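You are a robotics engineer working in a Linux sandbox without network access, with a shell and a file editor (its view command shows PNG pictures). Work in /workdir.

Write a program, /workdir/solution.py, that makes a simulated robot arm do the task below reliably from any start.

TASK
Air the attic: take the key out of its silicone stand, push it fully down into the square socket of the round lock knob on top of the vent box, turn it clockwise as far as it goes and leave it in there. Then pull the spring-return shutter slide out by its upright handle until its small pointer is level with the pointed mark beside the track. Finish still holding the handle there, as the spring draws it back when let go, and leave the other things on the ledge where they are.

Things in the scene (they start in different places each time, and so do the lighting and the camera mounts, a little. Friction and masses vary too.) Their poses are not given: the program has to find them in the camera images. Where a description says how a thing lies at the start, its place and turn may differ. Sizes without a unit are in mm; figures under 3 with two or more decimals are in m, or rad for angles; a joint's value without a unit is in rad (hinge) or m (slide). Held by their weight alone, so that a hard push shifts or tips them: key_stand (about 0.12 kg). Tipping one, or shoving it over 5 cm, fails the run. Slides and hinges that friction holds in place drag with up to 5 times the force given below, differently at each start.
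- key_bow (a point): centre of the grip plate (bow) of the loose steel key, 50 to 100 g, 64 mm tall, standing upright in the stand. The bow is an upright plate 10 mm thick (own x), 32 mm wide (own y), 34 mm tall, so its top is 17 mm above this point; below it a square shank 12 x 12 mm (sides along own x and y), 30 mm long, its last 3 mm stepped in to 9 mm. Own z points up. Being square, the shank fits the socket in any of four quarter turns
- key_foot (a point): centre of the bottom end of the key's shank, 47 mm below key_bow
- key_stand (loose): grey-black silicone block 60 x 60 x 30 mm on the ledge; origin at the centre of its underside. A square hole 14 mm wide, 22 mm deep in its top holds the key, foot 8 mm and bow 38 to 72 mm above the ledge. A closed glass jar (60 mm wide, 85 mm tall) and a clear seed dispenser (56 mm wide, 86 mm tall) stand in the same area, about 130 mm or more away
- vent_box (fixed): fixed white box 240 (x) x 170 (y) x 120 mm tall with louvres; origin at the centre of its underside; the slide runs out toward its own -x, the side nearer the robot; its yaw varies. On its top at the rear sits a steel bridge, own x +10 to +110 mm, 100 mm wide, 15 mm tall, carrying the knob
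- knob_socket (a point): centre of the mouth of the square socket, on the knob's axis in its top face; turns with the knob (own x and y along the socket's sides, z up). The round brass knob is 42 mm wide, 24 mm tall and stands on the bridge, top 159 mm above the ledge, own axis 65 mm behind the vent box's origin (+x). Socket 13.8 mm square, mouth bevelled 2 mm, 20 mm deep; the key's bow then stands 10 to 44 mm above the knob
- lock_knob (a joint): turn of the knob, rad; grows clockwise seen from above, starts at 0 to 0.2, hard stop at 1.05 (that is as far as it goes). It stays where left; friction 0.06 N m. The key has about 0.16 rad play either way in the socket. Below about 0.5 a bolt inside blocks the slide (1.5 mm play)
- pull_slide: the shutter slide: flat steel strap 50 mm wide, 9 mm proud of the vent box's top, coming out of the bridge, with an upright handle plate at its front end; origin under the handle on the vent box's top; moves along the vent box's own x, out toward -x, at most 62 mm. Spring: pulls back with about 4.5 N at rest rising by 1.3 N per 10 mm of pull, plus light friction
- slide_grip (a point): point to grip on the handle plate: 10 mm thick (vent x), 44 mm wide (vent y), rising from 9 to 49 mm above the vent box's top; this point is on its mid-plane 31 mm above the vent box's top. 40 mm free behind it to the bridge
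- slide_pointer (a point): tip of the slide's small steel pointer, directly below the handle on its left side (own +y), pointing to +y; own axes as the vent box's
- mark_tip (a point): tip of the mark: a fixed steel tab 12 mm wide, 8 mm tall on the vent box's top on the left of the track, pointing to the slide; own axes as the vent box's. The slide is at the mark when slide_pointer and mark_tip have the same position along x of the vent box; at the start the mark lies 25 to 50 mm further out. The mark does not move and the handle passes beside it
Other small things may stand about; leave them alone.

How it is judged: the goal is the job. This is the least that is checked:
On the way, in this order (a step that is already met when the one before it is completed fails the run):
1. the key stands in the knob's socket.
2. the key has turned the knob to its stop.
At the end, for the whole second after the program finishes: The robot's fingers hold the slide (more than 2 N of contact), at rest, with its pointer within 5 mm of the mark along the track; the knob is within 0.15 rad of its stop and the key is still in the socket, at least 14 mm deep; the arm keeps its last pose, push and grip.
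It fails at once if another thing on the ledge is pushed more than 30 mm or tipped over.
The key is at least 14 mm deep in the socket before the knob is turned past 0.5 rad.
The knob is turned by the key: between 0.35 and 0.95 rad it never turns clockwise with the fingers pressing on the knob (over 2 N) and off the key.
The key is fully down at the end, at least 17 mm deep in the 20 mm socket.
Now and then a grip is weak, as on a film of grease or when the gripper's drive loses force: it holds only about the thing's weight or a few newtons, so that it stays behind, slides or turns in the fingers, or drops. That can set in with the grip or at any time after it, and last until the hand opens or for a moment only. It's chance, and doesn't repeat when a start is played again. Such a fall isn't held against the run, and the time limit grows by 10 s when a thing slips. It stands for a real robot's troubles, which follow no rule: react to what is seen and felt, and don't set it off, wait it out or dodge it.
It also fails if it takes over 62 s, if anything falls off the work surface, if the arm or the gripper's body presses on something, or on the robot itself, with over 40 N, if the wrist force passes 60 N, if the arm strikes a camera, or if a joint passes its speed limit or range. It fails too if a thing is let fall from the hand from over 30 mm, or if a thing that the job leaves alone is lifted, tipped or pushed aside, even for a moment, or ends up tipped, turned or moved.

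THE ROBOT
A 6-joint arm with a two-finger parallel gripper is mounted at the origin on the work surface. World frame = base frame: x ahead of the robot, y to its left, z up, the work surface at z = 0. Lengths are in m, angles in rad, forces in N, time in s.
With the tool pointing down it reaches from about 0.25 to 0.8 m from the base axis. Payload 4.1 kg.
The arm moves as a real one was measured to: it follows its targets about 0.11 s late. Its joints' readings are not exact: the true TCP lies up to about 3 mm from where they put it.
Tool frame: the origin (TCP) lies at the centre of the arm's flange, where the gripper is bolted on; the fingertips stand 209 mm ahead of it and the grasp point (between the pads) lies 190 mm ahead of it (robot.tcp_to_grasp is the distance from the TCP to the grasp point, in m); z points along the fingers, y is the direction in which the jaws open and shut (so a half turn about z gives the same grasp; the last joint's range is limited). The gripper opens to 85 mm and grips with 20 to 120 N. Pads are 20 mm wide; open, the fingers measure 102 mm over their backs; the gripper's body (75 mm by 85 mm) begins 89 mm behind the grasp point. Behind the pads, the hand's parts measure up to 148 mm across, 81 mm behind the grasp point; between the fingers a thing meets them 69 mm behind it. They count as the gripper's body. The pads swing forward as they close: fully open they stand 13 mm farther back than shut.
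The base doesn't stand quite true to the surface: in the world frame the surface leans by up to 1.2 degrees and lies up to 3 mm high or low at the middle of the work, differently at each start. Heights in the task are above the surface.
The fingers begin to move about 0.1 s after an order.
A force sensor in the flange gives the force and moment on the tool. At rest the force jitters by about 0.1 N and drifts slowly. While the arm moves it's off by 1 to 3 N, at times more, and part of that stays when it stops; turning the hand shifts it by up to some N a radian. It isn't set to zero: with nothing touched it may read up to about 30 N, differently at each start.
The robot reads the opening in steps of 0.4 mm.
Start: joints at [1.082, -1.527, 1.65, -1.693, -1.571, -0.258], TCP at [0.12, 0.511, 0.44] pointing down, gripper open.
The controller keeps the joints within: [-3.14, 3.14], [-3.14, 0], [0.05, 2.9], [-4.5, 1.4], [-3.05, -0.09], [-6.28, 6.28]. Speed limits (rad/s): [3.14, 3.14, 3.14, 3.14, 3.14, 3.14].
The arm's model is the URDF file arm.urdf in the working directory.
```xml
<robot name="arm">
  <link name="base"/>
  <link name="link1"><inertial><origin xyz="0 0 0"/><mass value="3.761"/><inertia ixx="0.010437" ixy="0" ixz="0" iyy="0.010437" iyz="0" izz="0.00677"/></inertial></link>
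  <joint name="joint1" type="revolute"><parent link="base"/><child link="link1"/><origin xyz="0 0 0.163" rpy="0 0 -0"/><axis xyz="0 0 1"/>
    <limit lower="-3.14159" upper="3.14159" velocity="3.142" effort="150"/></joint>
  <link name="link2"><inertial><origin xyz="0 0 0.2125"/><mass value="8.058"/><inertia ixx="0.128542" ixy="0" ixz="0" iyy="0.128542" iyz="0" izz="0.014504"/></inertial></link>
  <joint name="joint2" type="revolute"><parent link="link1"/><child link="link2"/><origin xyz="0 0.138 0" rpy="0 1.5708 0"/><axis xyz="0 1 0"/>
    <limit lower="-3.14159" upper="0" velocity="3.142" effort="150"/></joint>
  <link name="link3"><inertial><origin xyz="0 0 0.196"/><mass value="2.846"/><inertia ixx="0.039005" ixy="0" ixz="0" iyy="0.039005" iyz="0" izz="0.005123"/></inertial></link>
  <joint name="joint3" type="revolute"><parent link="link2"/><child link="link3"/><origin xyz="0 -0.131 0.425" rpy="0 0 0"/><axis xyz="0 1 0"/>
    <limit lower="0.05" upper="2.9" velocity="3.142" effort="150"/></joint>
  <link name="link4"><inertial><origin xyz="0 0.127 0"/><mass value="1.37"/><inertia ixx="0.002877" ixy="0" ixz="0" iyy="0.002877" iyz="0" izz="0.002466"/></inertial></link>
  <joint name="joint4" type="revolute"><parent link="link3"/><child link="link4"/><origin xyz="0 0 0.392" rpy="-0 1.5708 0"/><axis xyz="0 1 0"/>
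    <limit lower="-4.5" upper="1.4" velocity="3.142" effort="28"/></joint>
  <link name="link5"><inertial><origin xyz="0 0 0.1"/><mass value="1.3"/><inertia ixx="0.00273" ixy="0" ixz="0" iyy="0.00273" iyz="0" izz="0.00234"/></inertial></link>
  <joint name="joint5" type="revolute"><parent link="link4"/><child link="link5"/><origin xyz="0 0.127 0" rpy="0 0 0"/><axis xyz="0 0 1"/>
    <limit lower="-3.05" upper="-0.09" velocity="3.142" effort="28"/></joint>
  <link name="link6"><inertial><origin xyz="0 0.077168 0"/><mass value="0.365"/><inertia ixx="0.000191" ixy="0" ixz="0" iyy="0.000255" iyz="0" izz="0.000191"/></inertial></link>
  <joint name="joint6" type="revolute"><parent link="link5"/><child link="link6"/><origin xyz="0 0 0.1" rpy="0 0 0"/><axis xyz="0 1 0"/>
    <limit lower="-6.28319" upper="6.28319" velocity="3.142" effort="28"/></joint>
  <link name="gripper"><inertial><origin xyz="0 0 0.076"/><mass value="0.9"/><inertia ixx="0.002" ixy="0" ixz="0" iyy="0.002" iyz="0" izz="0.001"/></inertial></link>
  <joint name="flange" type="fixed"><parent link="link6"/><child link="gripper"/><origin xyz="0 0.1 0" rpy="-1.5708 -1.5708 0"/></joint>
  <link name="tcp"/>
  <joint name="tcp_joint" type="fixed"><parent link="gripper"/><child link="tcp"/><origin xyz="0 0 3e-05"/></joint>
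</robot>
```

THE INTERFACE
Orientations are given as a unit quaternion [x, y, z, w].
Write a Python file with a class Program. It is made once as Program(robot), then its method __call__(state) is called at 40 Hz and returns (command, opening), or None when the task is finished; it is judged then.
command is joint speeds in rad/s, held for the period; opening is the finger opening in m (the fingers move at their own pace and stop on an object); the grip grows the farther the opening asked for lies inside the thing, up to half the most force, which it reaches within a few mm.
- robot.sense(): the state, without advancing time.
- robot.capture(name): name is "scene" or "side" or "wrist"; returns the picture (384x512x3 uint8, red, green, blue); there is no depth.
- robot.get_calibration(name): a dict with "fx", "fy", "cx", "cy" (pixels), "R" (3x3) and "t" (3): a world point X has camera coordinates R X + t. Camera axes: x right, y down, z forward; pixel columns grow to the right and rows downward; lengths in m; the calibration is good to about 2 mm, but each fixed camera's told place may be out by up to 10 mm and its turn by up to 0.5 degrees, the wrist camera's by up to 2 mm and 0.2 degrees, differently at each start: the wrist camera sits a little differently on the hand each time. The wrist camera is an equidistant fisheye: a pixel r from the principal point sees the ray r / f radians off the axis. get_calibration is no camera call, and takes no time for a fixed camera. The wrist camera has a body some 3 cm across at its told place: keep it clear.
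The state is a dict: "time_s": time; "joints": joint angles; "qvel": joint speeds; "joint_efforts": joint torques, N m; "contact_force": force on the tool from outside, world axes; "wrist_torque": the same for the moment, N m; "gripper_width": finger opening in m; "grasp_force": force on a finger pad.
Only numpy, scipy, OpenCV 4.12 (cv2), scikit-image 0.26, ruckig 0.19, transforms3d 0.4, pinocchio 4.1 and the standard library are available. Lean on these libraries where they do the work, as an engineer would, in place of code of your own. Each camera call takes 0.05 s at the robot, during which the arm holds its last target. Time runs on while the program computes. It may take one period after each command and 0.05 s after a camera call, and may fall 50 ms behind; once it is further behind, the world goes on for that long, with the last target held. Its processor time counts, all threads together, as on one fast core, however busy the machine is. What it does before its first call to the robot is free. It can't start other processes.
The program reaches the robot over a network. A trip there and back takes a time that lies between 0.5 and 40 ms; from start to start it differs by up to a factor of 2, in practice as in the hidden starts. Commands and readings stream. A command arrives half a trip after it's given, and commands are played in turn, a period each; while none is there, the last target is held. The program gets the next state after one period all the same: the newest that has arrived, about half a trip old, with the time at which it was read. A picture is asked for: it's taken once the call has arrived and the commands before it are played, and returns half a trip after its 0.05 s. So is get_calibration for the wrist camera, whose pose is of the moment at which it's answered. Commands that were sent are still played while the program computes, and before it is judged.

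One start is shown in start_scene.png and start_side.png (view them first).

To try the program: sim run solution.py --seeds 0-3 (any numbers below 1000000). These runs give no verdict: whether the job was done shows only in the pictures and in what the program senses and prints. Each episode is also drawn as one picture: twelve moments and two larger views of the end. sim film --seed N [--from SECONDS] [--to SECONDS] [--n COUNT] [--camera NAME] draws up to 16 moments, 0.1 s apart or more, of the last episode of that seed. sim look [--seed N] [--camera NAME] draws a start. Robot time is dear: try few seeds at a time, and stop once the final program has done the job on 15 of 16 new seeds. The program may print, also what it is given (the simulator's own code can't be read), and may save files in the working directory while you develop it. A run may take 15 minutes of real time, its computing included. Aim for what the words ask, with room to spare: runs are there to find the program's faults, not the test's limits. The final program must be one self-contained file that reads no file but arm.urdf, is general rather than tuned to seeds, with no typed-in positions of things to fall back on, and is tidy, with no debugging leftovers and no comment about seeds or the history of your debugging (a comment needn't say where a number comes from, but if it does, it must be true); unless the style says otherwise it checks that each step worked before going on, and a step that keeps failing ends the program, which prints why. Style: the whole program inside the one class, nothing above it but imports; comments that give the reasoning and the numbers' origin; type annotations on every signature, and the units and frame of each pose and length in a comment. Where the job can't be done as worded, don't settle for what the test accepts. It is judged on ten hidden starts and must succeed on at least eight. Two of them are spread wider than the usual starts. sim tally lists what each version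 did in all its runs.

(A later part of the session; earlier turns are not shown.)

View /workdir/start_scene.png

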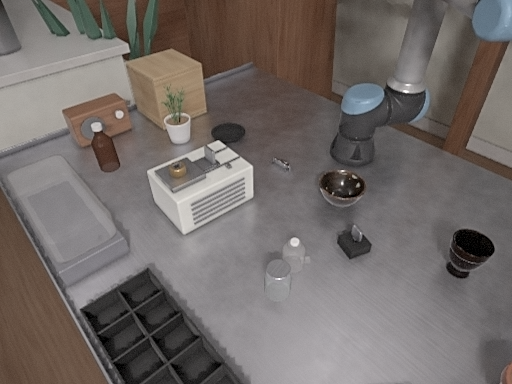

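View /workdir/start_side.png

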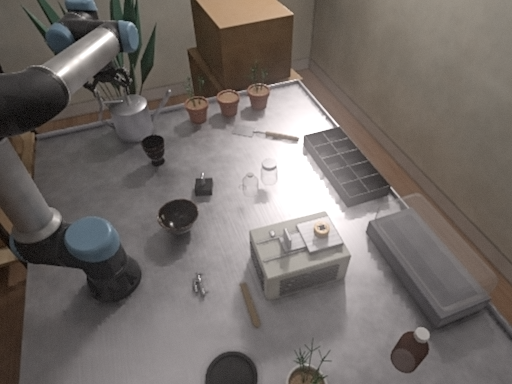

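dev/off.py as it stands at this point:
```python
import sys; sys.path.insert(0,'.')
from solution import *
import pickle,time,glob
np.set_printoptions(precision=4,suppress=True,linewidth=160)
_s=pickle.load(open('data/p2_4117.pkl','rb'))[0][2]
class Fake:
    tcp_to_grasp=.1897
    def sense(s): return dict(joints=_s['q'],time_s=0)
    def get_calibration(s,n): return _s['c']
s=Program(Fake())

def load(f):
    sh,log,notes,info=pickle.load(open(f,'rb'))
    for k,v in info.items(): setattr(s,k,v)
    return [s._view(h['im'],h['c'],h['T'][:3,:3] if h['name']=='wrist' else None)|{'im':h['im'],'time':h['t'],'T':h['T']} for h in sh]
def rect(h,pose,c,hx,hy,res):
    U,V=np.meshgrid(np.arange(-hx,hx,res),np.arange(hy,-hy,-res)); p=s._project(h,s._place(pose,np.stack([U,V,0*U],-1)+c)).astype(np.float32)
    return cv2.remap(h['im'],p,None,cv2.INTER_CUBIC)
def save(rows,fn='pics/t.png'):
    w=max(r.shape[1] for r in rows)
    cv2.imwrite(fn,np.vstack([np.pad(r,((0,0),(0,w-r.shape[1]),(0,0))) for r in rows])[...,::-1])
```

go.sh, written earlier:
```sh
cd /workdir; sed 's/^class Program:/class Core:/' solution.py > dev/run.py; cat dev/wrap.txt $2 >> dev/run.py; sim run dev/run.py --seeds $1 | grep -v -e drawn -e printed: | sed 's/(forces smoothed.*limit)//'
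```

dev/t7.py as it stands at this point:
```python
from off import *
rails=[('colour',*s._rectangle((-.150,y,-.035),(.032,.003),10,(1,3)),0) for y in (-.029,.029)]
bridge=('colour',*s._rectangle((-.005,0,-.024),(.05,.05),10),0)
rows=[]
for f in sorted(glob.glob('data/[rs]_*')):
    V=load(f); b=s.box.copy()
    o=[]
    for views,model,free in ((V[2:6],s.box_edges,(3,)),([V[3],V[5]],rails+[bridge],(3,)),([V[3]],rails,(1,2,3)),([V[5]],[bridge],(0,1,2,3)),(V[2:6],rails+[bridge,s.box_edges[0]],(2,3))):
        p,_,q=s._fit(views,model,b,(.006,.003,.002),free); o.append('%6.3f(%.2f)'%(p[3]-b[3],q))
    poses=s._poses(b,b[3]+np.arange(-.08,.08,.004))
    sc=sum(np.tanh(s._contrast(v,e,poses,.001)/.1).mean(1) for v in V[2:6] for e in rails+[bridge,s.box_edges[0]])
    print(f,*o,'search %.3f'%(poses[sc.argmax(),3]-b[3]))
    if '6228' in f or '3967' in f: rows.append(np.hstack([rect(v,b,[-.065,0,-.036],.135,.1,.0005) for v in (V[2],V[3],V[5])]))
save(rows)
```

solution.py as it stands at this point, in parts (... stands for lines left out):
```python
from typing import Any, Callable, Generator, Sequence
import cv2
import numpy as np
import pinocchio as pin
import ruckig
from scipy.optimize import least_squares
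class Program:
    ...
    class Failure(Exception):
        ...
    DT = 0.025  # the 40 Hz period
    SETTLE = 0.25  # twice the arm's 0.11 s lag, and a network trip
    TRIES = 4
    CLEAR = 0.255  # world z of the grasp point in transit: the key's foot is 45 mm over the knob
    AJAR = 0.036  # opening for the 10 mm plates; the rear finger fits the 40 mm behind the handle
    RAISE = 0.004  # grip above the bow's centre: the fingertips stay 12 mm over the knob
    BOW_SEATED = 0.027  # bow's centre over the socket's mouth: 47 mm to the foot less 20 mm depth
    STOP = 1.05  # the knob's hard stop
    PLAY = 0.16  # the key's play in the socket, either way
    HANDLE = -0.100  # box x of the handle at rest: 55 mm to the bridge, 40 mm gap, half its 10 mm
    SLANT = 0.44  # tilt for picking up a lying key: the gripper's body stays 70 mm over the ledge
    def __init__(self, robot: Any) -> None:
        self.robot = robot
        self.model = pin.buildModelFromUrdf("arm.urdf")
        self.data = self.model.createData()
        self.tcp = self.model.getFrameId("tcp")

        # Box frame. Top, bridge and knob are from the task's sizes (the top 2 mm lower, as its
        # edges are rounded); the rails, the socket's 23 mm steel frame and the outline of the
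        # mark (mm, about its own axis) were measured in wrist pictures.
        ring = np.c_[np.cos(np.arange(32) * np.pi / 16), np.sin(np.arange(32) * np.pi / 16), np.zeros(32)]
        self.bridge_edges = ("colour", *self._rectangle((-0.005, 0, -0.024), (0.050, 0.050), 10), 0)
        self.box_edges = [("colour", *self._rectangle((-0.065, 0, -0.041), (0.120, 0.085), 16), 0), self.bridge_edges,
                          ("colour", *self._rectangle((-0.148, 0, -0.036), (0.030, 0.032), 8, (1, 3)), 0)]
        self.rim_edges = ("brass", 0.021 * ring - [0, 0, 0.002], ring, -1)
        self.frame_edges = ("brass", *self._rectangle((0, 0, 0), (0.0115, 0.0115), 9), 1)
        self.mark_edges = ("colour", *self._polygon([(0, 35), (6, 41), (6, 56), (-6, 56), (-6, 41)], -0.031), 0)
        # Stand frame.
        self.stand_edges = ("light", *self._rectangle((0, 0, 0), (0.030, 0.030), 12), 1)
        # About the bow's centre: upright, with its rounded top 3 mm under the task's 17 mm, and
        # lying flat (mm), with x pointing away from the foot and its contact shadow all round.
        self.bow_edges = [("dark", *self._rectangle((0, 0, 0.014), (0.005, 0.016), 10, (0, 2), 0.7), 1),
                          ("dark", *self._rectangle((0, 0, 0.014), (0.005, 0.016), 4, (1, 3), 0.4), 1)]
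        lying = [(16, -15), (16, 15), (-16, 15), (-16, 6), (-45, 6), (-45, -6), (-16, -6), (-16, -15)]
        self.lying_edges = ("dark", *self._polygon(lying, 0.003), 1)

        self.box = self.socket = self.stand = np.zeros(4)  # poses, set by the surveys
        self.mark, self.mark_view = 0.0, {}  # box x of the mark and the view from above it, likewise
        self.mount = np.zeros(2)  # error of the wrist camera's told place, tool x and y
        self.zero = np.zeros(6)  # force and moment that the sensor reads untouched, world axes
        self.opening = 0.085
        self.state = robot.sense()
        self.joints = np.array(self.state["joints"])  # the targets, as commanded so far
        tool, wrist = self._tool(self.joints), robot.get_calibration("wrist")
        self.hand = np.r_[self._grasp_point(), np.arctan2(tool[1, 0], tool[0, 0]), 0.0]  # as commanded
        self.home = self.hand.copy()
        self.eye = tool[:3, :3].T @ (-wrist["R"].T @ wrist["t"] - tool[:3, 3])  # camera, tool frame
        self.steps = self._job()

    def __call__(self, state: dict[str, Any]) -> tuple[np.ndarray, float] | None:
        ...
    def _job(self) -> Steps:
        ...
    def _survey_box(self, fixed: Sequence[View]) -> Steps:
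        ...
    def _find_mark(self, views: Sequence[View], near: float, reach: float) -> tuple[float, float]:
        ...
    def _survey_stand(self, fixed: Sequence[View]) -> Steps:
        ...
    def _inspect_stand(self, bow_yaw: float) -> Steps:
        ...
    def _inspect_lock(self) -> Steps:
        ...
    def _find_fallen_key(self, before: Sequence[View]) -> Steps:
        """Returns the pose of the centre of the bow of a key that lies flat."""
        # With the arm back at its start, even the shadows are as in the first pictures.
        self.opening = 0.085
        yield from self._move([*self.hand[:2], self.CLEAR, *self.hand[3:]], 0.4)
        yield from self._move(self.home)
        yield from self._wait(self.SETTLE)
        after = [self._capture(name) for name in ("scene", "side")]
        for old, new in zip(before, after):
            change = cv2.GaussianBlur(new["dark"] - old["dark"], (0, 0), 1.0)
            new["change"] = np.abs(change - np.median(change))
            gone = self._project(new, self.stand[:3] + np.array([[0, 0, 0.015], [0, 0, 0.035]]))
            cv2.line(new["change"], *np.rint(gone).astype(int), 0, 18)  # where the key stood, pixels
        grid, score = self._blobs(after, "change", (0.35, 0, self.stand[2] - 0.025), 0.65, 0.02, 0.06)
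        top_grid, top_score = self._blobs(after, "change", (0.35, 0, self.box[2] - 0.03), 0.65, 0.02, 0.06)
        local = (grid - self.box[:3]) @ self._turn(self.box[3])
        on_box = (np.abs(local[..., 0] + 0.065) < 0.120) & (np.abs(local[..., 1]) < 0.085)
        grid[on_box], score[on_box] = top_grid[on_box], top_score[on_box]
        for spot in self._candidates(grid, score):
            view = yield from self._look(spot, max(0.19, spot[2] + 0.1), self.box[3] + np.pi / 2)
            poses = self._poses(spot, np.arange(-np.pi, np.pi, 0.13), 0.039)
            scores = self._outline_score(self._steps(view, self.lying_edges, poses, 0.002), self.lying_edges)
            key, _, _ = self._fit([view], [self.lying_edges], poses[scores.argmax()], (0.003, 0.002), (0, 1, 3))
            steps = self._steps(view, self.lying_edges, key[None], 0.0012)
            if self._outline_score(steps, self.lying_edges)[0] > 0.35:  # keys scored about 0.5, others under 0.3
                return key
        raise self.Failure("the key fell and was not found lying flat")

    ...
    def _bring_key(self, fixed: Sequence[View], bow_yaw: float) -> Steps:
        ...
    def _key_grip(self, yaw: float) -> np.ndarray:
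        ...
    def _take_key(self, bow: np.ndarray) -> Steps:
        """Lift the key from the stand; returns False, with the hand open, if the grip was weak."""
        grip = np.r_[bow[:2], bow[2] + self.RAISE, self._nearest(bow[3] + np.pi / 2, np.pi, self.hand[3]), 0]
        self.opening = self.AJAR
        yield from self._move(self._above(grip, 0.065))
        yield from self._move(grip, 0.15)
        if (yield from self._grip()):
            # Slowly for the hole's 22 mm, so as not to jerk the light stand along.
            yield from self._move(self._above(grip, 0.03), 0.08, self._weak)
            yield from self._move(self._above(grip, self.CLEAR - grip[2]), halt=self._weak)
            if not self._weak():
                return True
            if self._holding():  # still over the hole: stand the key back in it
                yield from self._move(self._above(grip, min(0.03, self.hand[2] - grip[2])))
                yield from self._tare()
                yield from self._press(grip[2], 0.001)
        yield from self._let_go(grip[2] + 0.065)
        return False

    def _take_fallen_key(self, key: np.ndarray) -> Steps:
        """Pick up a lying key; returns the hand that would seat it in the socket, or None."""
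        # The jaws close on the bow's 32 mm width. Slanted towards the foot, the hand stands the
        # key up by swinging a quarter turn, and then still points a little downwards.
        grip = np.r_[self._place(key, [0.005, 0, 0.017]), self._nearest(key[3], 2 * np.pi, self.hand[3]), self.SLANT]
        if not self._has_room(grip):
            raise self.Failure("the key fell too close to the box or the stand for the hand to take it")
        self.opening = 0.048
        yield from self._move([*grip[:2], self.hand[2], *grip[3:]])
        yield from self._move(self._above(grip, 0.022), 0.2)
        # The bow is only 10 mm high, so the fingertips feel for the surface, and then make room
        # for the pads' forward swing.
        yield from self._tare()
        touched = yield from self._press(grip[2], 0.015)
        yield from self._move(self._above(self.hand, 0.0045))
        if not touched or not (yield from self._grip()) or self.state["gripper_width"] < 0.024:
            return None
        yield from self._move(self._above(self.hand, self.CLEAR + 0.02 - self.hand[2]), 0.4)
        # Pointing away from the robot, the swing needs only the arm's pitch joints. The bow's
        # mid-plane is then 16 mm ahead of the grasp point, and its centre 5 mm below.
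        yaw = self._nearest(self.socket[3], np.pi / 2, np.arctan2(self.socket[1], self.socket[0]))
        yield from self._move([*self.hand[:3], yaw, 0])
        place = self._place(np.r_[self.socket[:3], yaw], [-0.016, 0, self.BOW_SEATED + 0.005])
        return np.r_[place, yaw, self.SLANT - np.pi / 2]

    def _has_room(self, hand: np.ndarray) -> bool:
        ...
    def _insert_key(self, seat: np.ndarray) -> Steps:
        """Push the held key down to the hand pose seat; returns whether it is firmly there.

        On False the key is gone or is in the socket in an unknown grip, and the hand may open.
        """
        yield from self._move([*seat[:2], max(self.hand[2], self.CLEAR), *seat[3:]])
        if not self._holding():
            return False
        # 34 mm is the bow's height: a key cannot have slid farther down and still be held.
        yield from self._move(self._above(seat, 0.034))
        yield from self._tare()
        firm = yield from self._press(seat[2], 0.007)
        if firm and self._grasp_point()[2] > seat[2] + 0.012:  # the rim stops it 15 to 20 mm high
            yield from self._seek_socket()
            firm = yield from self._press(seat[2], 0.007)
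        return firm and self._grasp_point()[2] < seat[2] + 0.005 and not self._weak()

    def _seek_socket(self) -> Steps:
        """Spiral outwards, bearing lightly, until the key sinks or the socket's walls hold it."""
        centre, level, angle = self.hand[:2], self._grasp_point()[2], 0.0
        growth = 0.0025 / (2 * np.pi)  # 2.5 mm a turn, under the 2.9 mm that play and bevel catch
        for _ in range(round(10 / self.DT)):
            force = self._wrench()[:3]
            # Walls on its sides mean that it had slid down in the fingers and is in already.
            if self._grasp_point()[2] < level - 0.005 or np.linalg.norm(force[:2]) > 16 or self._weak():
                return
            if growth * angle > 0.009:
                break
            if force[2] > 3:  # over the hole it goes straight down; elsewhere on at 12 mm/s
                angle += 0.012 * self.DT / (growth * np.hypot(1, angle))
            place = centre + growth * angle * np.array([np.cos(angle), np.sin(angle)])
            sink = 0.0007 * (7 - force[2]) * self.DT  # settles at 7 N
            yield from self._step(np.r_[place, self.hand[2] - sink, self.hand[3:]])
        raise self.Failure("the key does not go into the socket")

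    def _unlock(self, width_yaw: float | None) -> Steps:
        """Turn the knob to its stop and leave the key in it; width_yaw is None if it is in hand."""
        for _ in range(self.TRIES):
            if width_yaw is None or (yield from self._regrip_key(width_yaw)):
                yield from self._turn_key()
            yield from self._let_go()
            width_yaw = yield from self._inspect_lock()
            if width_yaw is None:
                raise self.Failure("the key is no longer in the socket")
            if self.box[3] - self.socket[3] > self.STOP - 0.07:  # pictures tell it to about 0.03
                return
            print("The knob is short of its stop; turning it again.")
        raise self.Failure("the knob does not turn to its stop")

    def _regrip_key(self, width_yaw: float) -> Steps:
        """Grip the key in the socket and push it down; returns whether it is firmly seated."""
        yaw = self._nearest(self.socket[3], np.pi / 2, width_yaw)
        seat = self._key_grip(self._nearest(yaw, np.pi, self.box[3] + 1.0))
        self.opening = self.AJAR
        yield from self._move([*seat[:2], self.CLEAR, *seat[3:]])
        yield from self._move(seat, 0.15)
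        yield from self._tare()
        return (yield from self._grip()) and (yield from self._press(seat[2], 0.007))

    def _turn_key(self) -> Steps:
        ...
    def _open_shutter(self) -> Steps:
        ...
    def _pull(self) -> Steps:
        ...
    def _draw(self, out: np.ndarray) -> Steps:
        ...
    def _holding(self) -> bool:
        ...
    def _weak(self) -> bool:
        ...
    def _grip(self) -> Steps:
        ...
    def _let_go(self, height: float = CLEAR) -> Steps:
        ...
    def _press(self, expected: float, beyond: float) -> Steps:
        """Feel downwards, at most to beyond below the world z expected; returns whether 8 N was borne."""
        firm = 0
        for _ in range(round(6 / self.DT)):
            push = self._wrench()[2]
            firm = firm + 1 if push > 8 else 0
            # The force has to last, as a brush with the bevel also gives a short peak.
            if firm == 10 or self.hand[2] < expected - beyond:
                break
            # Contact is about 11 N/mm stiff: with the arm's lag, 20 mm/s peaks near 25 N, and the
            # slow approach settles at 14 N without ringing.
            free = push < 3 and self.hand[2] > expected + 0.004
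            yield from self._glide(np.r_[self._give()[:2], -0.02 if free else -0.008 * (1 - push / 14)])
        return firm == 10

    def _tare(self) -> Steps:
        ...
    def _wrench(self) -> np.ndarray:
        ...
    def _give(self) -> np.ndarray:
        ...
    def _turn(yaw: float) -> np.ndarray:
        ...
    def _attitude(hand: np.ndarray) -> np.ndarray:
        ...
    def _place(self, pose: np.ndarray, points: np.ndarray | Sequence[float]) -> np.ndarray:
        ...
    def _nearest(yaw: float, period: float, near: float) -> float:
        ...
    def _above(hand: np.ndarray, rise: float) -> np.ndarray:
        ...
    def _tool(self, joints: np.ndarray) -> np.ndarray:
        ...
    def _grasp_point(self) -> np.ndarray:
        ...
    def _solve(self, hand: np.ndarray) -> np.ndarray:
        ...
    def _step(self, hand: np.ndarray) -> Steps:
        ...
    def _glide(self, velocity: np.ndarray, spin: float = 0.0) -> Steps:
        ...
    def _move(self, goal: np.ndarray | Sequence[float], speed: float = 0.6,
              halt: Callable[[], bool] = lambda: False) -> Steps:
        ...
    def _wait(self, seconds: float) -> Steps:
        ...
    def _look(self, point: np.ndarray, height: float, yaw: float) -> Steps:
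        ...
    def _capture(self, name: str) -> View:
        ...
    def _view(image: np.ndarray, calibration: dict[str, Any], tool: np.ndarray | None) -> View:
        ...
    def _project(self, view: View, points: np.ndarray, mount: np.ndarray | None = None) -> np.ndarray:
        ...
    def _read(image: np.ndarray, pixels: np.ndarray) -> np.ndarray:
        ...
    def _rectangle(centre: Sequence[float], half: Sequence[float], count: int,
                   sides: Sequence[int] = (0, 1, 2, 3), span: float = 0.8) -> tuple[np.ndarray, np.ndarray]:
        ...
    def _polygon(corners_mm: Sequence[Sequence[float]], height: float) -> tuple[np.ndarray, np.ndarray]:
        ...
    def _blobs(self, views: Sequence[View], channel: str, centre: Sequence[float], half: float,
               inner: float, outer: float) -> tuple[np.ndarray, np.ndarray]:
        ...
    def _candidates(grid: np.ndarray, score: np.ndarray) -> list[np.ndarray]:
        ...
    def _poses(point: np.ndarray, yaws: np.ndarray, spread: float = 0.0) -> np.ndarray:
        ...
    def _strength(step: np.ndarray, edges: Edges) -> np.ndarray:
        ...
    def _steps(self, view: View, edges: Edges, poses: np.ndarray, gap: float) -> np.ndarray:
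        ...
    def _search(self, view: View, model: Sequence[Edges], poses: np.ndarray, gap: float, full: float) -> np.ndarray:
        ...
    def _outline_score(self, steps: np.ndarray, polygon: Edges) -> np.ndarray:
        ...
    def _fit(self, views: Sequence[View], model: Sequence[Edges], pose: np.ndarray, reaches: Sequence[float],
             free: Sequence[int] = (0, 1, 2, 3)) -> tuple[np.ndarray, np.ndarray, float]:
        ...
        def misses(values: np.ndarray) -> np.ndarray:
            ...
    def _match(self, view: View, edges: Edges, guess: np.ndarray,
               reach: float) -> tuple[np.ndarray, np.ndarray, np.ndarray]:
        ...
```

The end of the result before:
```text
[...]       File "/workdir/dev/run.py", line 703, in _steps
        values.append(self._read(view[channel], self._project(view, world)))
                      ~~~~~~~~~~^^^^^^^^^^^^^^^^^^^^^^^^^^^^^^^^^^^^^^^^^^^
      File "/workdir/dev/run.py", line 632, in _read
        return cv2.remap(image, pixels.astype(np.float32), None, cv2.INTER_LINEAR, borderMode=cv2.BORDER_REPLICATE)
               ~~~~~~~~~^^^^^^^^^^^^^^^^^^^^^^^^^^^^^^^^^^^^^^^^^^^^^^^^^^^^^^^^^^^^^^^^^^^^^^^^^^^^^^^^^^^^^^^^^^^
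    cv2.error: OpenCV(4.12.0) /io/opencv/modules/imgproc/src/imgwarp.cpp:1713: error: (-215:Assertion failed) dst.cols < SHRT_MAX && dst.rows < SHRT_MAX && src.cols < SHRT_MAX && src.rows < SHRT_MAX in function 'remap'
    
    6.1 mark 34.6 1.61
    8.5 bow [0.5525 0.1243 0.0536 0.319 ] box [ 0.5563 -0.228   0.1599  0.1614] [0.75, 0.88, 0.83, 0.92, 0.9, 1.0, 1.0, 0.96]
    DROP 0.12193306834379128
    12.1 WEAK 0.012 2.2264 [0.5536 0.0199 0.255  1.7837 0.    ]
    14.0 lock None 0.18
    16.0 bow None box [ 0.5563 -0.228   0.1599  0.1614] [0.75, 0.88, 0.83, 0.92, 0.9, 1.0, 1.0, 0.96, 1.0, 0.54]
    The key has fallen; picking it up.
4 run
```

```bash
cd /workdir; python3 - <<'E'
s=open('solution.py').read()
s=s.replace("""            scores = self._outline_score(self._steps(view, self.lying_edges, poses, 0.002), self.lying_edges)
""","""            scores = np.concatenate([self._outline_score(self._steps(view, self.lying_edges, part, 0.002), self.lying_edges)
                                     for part in np.array_split(poses, 40)])  # remap takes 32767 rows at most
""")
s=s.replace("        self.robot = robot\n","        cv2.setNumThreads(1)  # the time of all threads counts\n        self.robot = robot\n")
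open('solution.py','w').write(s)
E
bash dev/go.sh 25-27 dev/drop.txt 2>&1 | cut -c1-170
```

```text
seed 25: ran (55.53 s, 1.1 s of it while the program computed)
  peaks : {'wrist_N': 21.85, 'joint_speed': 0.76}
    5.9 mark 50.2 1.58
    8.3 bow [0.4166 0.1227 0.0528 0.4518] box [ 0.5754 -0.1068  0.156  -0.0677] [0.76, 0.75, 0.88, 0.99, 0.97, 1.0, 1.0, 0.86]
    DROP 0.11149798813355609
    11.8 WEAK 0.012 0.0 [0.4695 0.0462 0.255  1.7917 0.    ]
    13.6 lock None 0.16
    15.4 bow None box [ 0.5754 -0.1068  0.156  -0.0677] [0.76, 0.75, 0.88, 0.99, 0.97, 1.0, 1.0, 0.86, 1.0, 0.64]
    The key has fallen; picking it up.
    24.5 fallen [0.4504 0.0526 0.0039 2.6298] 1.0
    29.2 press True -3.0 [-8.3  2.9 15.3]
    37.5 press True 2.4 [-4.3  0.6 12. ]
    40.8 lock 1.3417 0.16
    44.1 press True -0.1 [-2.7  1.1 13.7]
    48.4 lock 0.3147 1.06
    53.4 mark 48.9 1.77
    54.2 pull True [11.7  1.9  2.8] 0.0073
    data/s_7742.pkl
seed 26: ran (51.11 s, 0.47 s of it while the program computed)
  peaks : {'wrist_N': 15.41, 'joint_speed': 0.69}
    6.0 mark 29.5 1.69
    8.7 bow [0.3645 0.4146 0.0482 0.1212] box [ 0.6303 -0.1393  0.1559  0.1381] [0.81, 0.84, 0.85, 0.98, 0.93, 1.0, 1.0, 1.0]
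    DROP 0.02339796760910216
    12.3 WEAK 0.012 0.0 [0.3899 0.3617 0.255  1.6878 0.    ]
    14.7 lock None 0.04
    16.9 bow None box [ 0.6303 -0.1393  0.1559  0.1381] [0.81, 0.84, 0.85, 0.98, 0.93, 1.0, 1.0, 1.0, 1.0, 0.54]
    The key has fallen; picking it up.
    20.9 fallen [ 0.4988  0.3481 -0.0018 -0.3503] 1.0
    26.0 press True -1.7 [-3.  -2.7 15.2]
    33.5 press True 0.1 [-0.9  0.7 12. ]
    36.8 lock -1.4545 0.04
    40.2 press True -0.1 [-2.2  0.5 12.9]
    44.6 lock 0.5388 1.04
    49.0 mark 28.8 1.78
    49.8 pull True [8.  3.8 0.6] 0.0073
    data/s_3760.pkl
seed 27: ran (49.45 s, 0.47 s of it while the program computed)
  peaks : {'wrist_N': 14.45, 'joint_speed': 0.76}
    6.0 mark 26.5 1.7
    8.6 bow [0.4607 0.2855 0.0551 2.41  ] box [ 0.5372 -0.1248  0.1571 -0.0903] [0.74, 0.84, 0.88, 0.96, 0.96, 1.0, 1.0, 0.93]
    DROP 0.045595142346290855
    12.2 WEAK 0.012 1.97 [0.4727 0.2212 0.255  0.9301 0.    ]
    14.3 lock None 0.04
    16.3 bow None box [ 0.5372 -0.1248  0.1571 -0.0903] [0.74, 0.84, 0.88, 0.96, 0.96, 1.0, 1.0, 0.93, 1.0, 0.61]
    The key has fallen; picking it up.
    20.4 fallen [0.5851 0.1432 0.0058 0.4005] 1.0
    24.8 press True -0.1 [-2.2  0.1 14. ]
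    32.1 press True 1.0 [-3.8  0.4 13. ]
    35.4 lock 1.4394 0.04
    38.7 press True -0.0 [-2.8  1.6 14.3]
    43.3 lock 0.3196 1.04
    47.6 mark 26.4 1.91
    48.1 pull True [ 9.8  0.9 -3. ] 0.0073
    data/s_2426.pkl
3 run
```

```bash
cd /workdir; python3 - <<'E'
s=open('solution.py').read()
def rep(a,b):
    global s
    assert s.count(a)==1,(a,s.count(a)); s=s.replace(a,b)
def between(a,b,new):
    global s
    i=s.index(a); j=s.index(b,i); s=s[:i]+new+s[j:]
between("        yield from self._move([*seat[:2], max(self.hand[2], self.CLEAR)","        yield from self._tare()",'''        # The foot comes in 40 mm over the knob and feels its way from there, as the key may have
        # slid down in the fingers by up to the bow's 34 mm.
        yield from self._move(self._above(seat, 0.060))
''')
between("            if firm == 10 or self.hand[2]","        return firm == 10",'''            left = self.hand[2] - expected
            if firm == 10 or left < -beyond or not self._holding():
                break
            # Contact is about 11 N/mm stiff: with the arm's lag, 30 mm/s peaks under 40 N, and the
            # slow approach settles at 14 N without ringing.
            if push < 3 and left > 0.004:
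                speed = 0.03 if left > 0.024 else 0.02
            else:
                speed = 0.008 * (1 - push / 14)
            yield from self._glide(np.r_[self._give()[:2], -speed])
''')
rep("for _ in range(round(6 / self.DT)):","for _ in range(round(7 / self.DT)):")
open('solution.py','w').write(s)
E
cat > dev/t11.py <<'E'
from off import *
for f in sorted(glob.glob('data/[rs]_*')):
    V=load(f)
    if s.stand is None: continue
    def marg(g,sc,p):
        r=np.hypot(g[...,0],g[...,1]); sc=np.where((r>.25)&(r<.8),sc,-9); d=np.linalg.norm(g[...,:2]-p[:2],axis=-1); return '%.2f/%.2f e%2.0f'%(sc[d<.05].max(),sc[d>.08].max(),d.ravel()[np.where(d<.05,sc,-9).argmax()]*1e3)
    o=[]
    for vs in (V[:2],V[:1],V[1:2]):
        g,a=s._blobs(vs,'dark',(.35,0,.02),.65,.026,.065); _,b=s._blobs(vs,'dark',(.35,0,.09),.65,.026,.065); o.append(marg(g,a-.7*np.maximum(b,0),s.stand))
    g,a=s._blobs(V[:2],'brass',(.35,0,.148),.65,.016,.045)
    l=(s.stand[:3]-s.box[:3])@s._turn(s.box[3])+[.065,0,0]
    print(f[5:],*o,'| knob',marg(g,a*10,s.box),'| gap %.0f'%(1e3*np.linalg.norm(np.maximum(np.abs(l[:2])-[.12,.085],0))))
E
python3 dev/t11.py
cat > dev/faults.txt <<'E'
    mode=None; t0=None; done=False; phase=''
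    def _turn_key(s):
        s.phase='turn'; s.tp=s.state['time_s']; yield from super()._turn_key(); s.phase=''
    def _draw(s,o):
        s.phase='draw'; s.tp=s.state['time_s']; r=yield from super()._draw(o); s.phase=''; return r
    def _insert_key(s,seat):
        s.phase='ins'; s.tp=s.state['time_s']
        if s.mode==1: seat=seat+[.004,-.0045,0,0,0]
        r=yield from super()._insert_key(seat); s.phase=''; return r
    def _take_key(s,bow):
        if s.mode is None: s.mode=MODES[int(abs(s.shots[0]['c']['t'][0])*1e7)%10000]; print('MODE',s.mode)
        if s.mode==0 and not s.done: s.done=True; bow=bow+[0,0,.016,0]
        return (yield from super()._take_key(bow))
    def meddle(s,r):
        if r is None: return r
        t=s.state['time_s']
        if s.mode in (2,3) and not s.done and s.t0 is None and s.phase==('turn','draw')[s.mode-2] and t>s.tp+.8: s.t0=t; print('INJECT',t)
        if s.t0 is not None:
            if r[1]>0: s.t0=None; s.done=True
            else: return r[0],.0105
        return r
MODES={7544:0,3967:1,1909:2,3496:3}
E
bash dev/go.sh 16,17,20,21 dev/faults.txt 2>&1 | cut -c1-150
```

```text
r_0996.pkl 0.67/0.28 e 8 0.76/2.17 e 9 0.65/0.77 e 2 | knob 0.60/0.11 e 9 | gap 168
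r_1223.pkl 0.67/0.29 e28 0.87/0.86 e11 0.66/0.62 e33 | knob 0.47/0.15 e 8 | gap 250
r_1376.pkl 0.63/0.34 e21 1.05/2.18 e14 0.56/0.77 e 2 | knob 0.37/0.12 e 7 | gap 197
r_1830.pkl 1.52/0.37 e10 1.31/2.15 e14 2.55/1.91 e 8 | knob 0.76/0.30 e 9 | gap 281
r_1872.pkl 1.10/0.56 e 3 1.04/1.63 e 6 1.44/1.85 e 7 | knob 0.59/0.18 e 9 | gap 274
r_6349.pkl 0.95/0.57 e21 0.86/2.72 e13 1.45/1.67 e13 | knob 0.72/0.36 e11 | gap 199
r_7133.pkl 1.15/0.62 e 7 1.01/2.21 e10 1.91/2.18 e21 | knob 0.39/0.19 e 5 | gap 220
r_9944.pkl 0.77/0.38 e 8 0.56/1.67 e11 2.13/1.80 e17 | knob 0.56/0.22 e11 | gap 381
r_9971.pkl 0.62/0.29 e21 1.03/2.19 e16 0.55/0.58 e14 | knob 0.60/0.08 e 3 | gap 468
s_1909.pkl 1.25/0.33 e18 1.15/2.29 e15 2.09/2.18 e29 | knob 0.74/0.13 e 7 | gap 230
s_2426.pkl 1.29/0.48 e15 1.27/2.43 e10 1.44/2.16 e18 | knob 0.60/0.18 e 6 | gap 317
s_2985.pkl 1.00/0.30 e13 0.96/1.31 e13 1.57/2.20 e15 | knob 0.54/0.13 e14 | gap 264
s_3496.pkl 1.13/0.40 e17 1.04/2.25 e22 1.55/1.64 e36 | knob 0.67/0.18 e 8 | gap 246
s_3760.pkl 1.44/0.51 e11 1.36/2.44 e12 2.42/1.68 e20 | knob 0.54/0.20 e10 | gap 500
s_3967.pkl 1.11/0.31 e14 0.85/2.27 e 3 1.94/2.15 e26 | knob 0.65/0.21 e12 | gap 329
s_5729.pkl 1.57/0.48 e14 1.41/2.32 e11 1.97/2.02 e20 | knob 0.62/0.24 e 1 | gap 374
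s_6228.pkl 1.43/0.33 e11 1.31/2.10 e 6 2.32/2.03 e11 | knob 0.76/0.32 e 6 | gap 246
s_6334.pkl 1.10/0.38 e 9 0.89/2.20 e 9 1.85/2.01 e23 | knob 0.65/0.25 e 7 | gap 225
s_6650.pkl 1.19/0.39 e 7 1.13/1.76 e10 1.72/2.20 e14 | knob 0.70/0.21 e 8 | gap 183
s_7455.pkl 0.90/0.56 e20 0.74/1.50 e 5 1.98/1.67 e15 | knob 0.75/0.20 e20 | gap 198
s_7544.pkl 1.50/0.62 e15 1.53/2.41 e15 1.64/2.00 e25 | knob 0.69/0.17 e 4 | gap 195
s_7742.pkl 0.92/0.25 e 6 0.96/2.01 e10 0.91/1.09 e 6 | knob 0.40/0.18 e 8 | gap 132
s_8072.pkl 0.75/0.36 e 3 0.84/1.07 e19 0.69/0.78 e 7 | knob 0.62/0.15 e10 | gap 136
s_9944.pkl 0.77/0.38 e 8 0.56/1.67 e11 2.13/1.80 e17 | knob 0.56/0.22 e11 | gap 381
seed 16: ran (31.56 s, 1.14 s of it while the program computed)
  peaks : {'wrist_N': 22.57, 'joint_speed': 0.66}
    5.9 mark 29.5 2.24
    8.6 bow [0.557  0.3707 0.0524 0.4434] box [ 0.6098 -0.0705  0.1597 -0.2521] [0.69, 0.47, 0.83, 0.83, 0.95, 1.0, 1.0, 1.0]
    MODE 1
    15.1 press True 19.8 [-3.4  1.3 17.7]
    17.2 seek [-1.8 -3.8 -0.7] [-1.9 17.1  9.9]
    17.4 press True 18.2 [-5.8 17.8 13.1]
    19.2 lock None 0.18
    21.3 bow None box [ 0.6098 -0.0705  0.1597 -0.2521] [0.69, 0.47, 0.83, 0.83, 0.95, 1.0, 1.0, 1.0, 1.0, 0.54]
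    The key has fallen; picking it up.
    Gave up at 29.9 s: the key fell and was not found lying flat.
    data/s_3967.pkl
seed 17: ran (32.85 s, 0.12 s of it while the program computed)
  peaks : {'wrist_N': 19.57, 'joint_speed': 0.66}
    5.9 mark 44.5 1.97
    8.2 bow [0.4686 0.1929 0.0549 0.3287] box [ 0.6514 -0.0995  0.1571 -0.0653] [0.82, 0.56, 0.88, 0.93, 0.82, 1.0, 1.0, 1.0]
    MODE 0
    14.7 press True 13.8 [-2.3 -0.2 17.1]
    17.2 seek [ 4.3 -2.2  1.9] [-15.3   5.4  10.2]
    17.4 press True 14.1 [-15.6   2.   10.6]
    19.2 lock 1.3875 0.12
    21.9 press True -0.1 [-2.5  0.7 13.2]
    26.2 lock 0.3759 1.04
    31.0 mark 44.4 1.6
    31.5 pull True [11.9  1.1 -3.6] 0.0073
    data/s_7544.pkl
seed 20: ran (31.33 s, 0.16 s of it while the program computed)
  peaks : {'wrist_N': 15.11, 'joint_speed': 0.66}
    5.9 mark 29.2 1.74
    8.3 bow [0.5326 0.2587 0.0519 0.3628] box [ 0.5554 -0.0626  0.1609 -0.1323] [0.78, 0.88, 0.83, 0.93, 0.94, 1.0, 0.96, 1.0]
    MODE 2
    12.6 WEAK 0.0093 12.5533 [ 0.5554 -0.0626  0.2519  1.2478  0.    ]
    15.4 press True 3.8 [-3.   0.7 14.7]
    INJECT 16.25
    16.4 WEAK 0.01 3.9222 [ 0.5556 -0.0626  0.1956  0.4678  0.    ]
    18.8 lock 0.6556 0.72
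    The knob is short of its stop; turning it again.
    21.5 press True -0.0 [-3.7  1.1 13.8]
    25.0 lock 0.2879 1.04
    29.3 mark 29.4 1.75
    30.0 pull True [ 9.4 -1.6 -3. ] 0.0073
    data/s_1909.pkl
seed 21: ran (30.26 s, 0.18 s of it while the program computed)
  peaks : {'wrist_N': 12.41, 'joint_speed': 0.66}
    6.1 mark 43.6 1.67
    8.6 bow [0.6451 0.1414 0.0508 2.8892] box [ 0.6145 -0.1988  0.1589  0.2045] [0.81, 0.84, 0.89, 0.99, 0.96, 0.98, 1.0, 1.0]
    MODE 3
    16.4 press True -0.5 [-1.8  1.  13.5]
    20.6 lock 0.6267 1.04
    INJECT 24.25
    24.4 WEAK 0.0104 9.264 [ 0.4855 -0.2255  0.1541  1.7753  0.    ]
    24.4 pull False [ 7.3  3.1 -0. ] 0.0104
    The slide is not held at the mark; gripping it again.
    28.4 mark 43.5 1.72
    28.9 pull True [11.6  4.6  3.4] 0.0073
    data/s_3496.pkl
4 run
```

```bash
cd /workdir; python3 - <<'E'
s=open('solution.py').read()
def rep(a,b):
    global s
    assert s.count(a)==1,(a,s.count(a)); s=s.replace(a,b)
def between(a,b,new):
    global s
    i=s.index(a); j=s.index(b,i); s=s[:i]+new+s[j:]
between("    def _seek_socket(","    def _unlock(",'''    def _seek_socket(self) -> Steps:
        """Work a key that has stopped high into the socket.

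        A wall on its side means that the foot is in the mouth, whose centre lies back from that
        wall. Walls again and again mean that the key had slid down in the fingers and is in.
        """
        level = self._grasp_point()[2]
        for _ in range(self.TRIES):
            away = yield from self._spiral(level)
            if away is None:
                return
            # About 3 mm of lag and spring, then most of the foot's 2.4 mm play.
            yield from self._move(self.hand + np.r_[0.0045 * away, 0, 0, 0], 0.02)
            yield from self._wait(self.SETTLE)

    def _spiral(self, level: float) -> Steps:
        """Spiral outwards, bearing lightly, until the hand sinks below world z level.

        Returns None then or on a weak grip, or the world xy direction away from a wall that is met.
        """
        centre, angle = self.hand[:2], 0.0
        growth = 0.0025 / (2 * np.pi)  # 2.5 mm a turn, under the 2.9 mm that play and bevel catch
        for _ in range(round(10 / self.DT)):
            force = self._wrench()[:3]
            if self._grasp_point()[2] < level - 0.005 or self._weak():
                return None
            if (sideways := np.linalg.norm(force[:2])) > 9:  # more than friction and sensor error
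                return force[:2] / sideways
            if growth * angle > 0.009:
                break
            if force[2] > 3:  # over the hole it goes straight down; elsewhere on at 12 mm/s
                angle += 0.012 * self.DT / (growth * np.hypot(1, angle))
            place = centre + growth * angle * np.array([np.cos(angle), np.sin(angle)])
            sink = 0.0007 * (7 - force[2]) * self.DT  # settles at 7 N
            yield from self._step(np.r_[place, self.hand[2] - sink, self.hand[3:]])
        raise self.Failure("the key does not go into the socket")

''')
open('solution.py','w').write(s)
w=open('dev/wrap.txt').read()
w=w.replace("    def _pull(s):","""    def _spiral(s,l):
        r=yield from super()._spiral(l); s._note('spiral',r,((s.hand[:3]-s.socket[:3])*1e3).round(1),s._wrench()[:3].round(1)); return r
    def _pull(s):""")
open('dev/wrap.txt','w').write(w)
E
cat > dev/t12.py <<'E'
from off import *
for f in sorted(glob.glob('data/[rs]_*')):
    V=load(f)
    if s.stand is None: continue
    def marg(g,sc,p):
        r=np.hypot(g[...,0],g[...,1]); sc=np.where((r>.25)&(r<.8),sc,-9); d=np.linalg.norm(g[...,:2]-p[:2],axis=-1); return '%.2f/%.2f'%(sc[d<.05].max(),sc[d>.08].max())
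    o=[]
    for vs in (V[:2],[V[0],V[2]]):
        g,a=s._blobs(vs,'dark',(.35,0,.02),.65,.026,.065); _,b=s._blobs(vs,'dark',(.35,0,.09),.65,.026,.065); o.append(marg(g,a-.7*np.maximum(b,0),s.stand))
    l=(s.stand[:3]-s.box[:3])@s._turn(s.box[3])+[.065,0,0]
    print(f[5:],*o,'| gap %.0f'%(1e3*np.linalg.norm(np.maximum(np.abs(l[:2])-[.12,.085],0))))
E
python3 dev/t12.py; f=$(ls -t pics/film_*_16.png | head -1); cp $f pics/t2.png; bash dev/go.sh 16,17 dev/faults.txt 2>&1 | cut -c1-150
```

View /workdir/pics/t2.png

```text
r_0996.pkl 0.67/0.28 0.53/0.24 | gap 168
r_1223.pkl 0.67/0.29 0.04/0.23 | gap 250
r_1376.pkl 0.63/0.34 0.12/0.31 | gap 197
r_1830.pkl 1.52/0.37 0.11/0.48 | gap 281
r_1872.pkl 1.10/0.56 0.05/0.35 | gap 274
r_6349.pkl 0.95/0.57 0.01/0.28 | gap 199
r_7133.pkl 1.15/0.62 0.16/0.27 | gap 220
r_9944.pkl 0.77/0.38 0.02/0.30 | gap 381
r_9971.pkl 0.62/0.29 0.07/0.31 | gap 468
s_1909.pkl 1.25/0.33 0.06/0.22 | gap 230
s_2426.pkl 1.29/0.48 0.23/0.77 | gap 317
s_2985.pkl 1.00/0.30 0.02/0.30 | gap 264
s_3496.pkl 1.13/0.40 -0.01/0.26 | gap 246
s_3760.pkl 1.44/0.51 0.10/0.57 | gap 500
s_3967.pkl 1.11/0.31 0.05/0.31 | gap 328
s_5729.pkl 1.57/0.48 0.08/0.40 | gap 374
s_6228.pkl 1.43/0.33 0.24/0.43 | gap 246
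s_6334.pkl 1.10/0.38 0.21/0.21 | gap 225
s_6650.pkl 1.19/0.39 0.07/0.39 | gap 183
s_7455.pkl 0.90/0.56 0.20/0.31 | gap 198
s_7544.pkl 1.50/0.62 0.56/0.40 | gap 196
s_7742.pkl 0.92/0.25 0.95/0.19 | gap 132
s_8072.pkl 0.75/0.36 0.89/0.26 | gap 136
s_9944.pkl 0.77/0.38 0.02/0.30 | gap 381
seed 16: ran (31.53 s, 0.1 s of it while the program computed)
  peaks : {'wrist_N': 18.44, 'joint_speed': 0.66}
    5.9 mark 29.5 2.24
    8.6 bow [0.5571 0.3706 0.0524 0.4382] box [ 0.6098 -0.0705  0.1597 -0.2521] [0.69, 0.47, 0.83, 0.83, 0.95, 1.0, 1.0, 1.0]
    MODE 1
    15.1 press True 19.8 [-3.9  1.1 17.8]
    17.1 spiral [0.0259 0.9997] [ 0.7 -6.8 48.6] [ 0.3 10.   7.4]
    19.4 spiral None [-0.1  0.8 45.2] [-0.5  0.4  0.2]
    19.4 seek [-4.   5.3 -4.2] [-0.5  0.4  0.2]
    20.7 press True 0.1 [-2.8  0.3 14.1]
    25.1 lock 0.182 1.04
    29.5 mark 29.1 2.1
    30.2 pull True [ 8.3 -1.8 -2.3] 0.0073
    data/s_3967.pkl
seed 17: ran (35.3 s, 0.1 s of it while the program computed)
  peaks : {'wrist_N': 18.36, 'joint_speed': 0.66}
    5.9 mark 44.5 1.97
    8.2 bow [0.4684 0.1929 0.0551 0.2813] box [ 0.6514 -0.0995  0.1571 -0.0653] [0.82, 0.56, 0.88, 0.93, 0.82, 1.0, 1.0, 1.0]
    MODE 0
    14.7 press True 14.1 [-2.2 -0.1 17.7]
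    15.5 spiral [-0.979  -0.2037] [ 2.5  0.8 45. ] [-9.1 -1.9  9.2]
    16.3 spiral [0.9998 0.0206] [-2.9 -1.4 44.3] [9.3 0.2 4.1]
    17.4 spiral [-0.8076  0.5897] [ 2.9 -3.  44.9] [-7.7  5.6 10.4]
    19.1 spiral [ 0.524  -0.8517] [-3.   2.2 44.4] [ 4.8 -7.7  4.3]
    19.7 seek [-0.7 -1.6  0.9] [-0.4  0.7  8.6]
    19.9 press True 14.2 [-1.4  0.8 11.6]
    21.7 lock 1.3869 0.12
    24.4 press True -0.0 [-2.9  0.8 13.2]
    28.7 lock 0.4076 1.04
    33.4 mark 44.4 1.63
    34.0 pull True [11.3  1.4 -2.8] 0.0073
    data/s_7544.pkl
2 run
```

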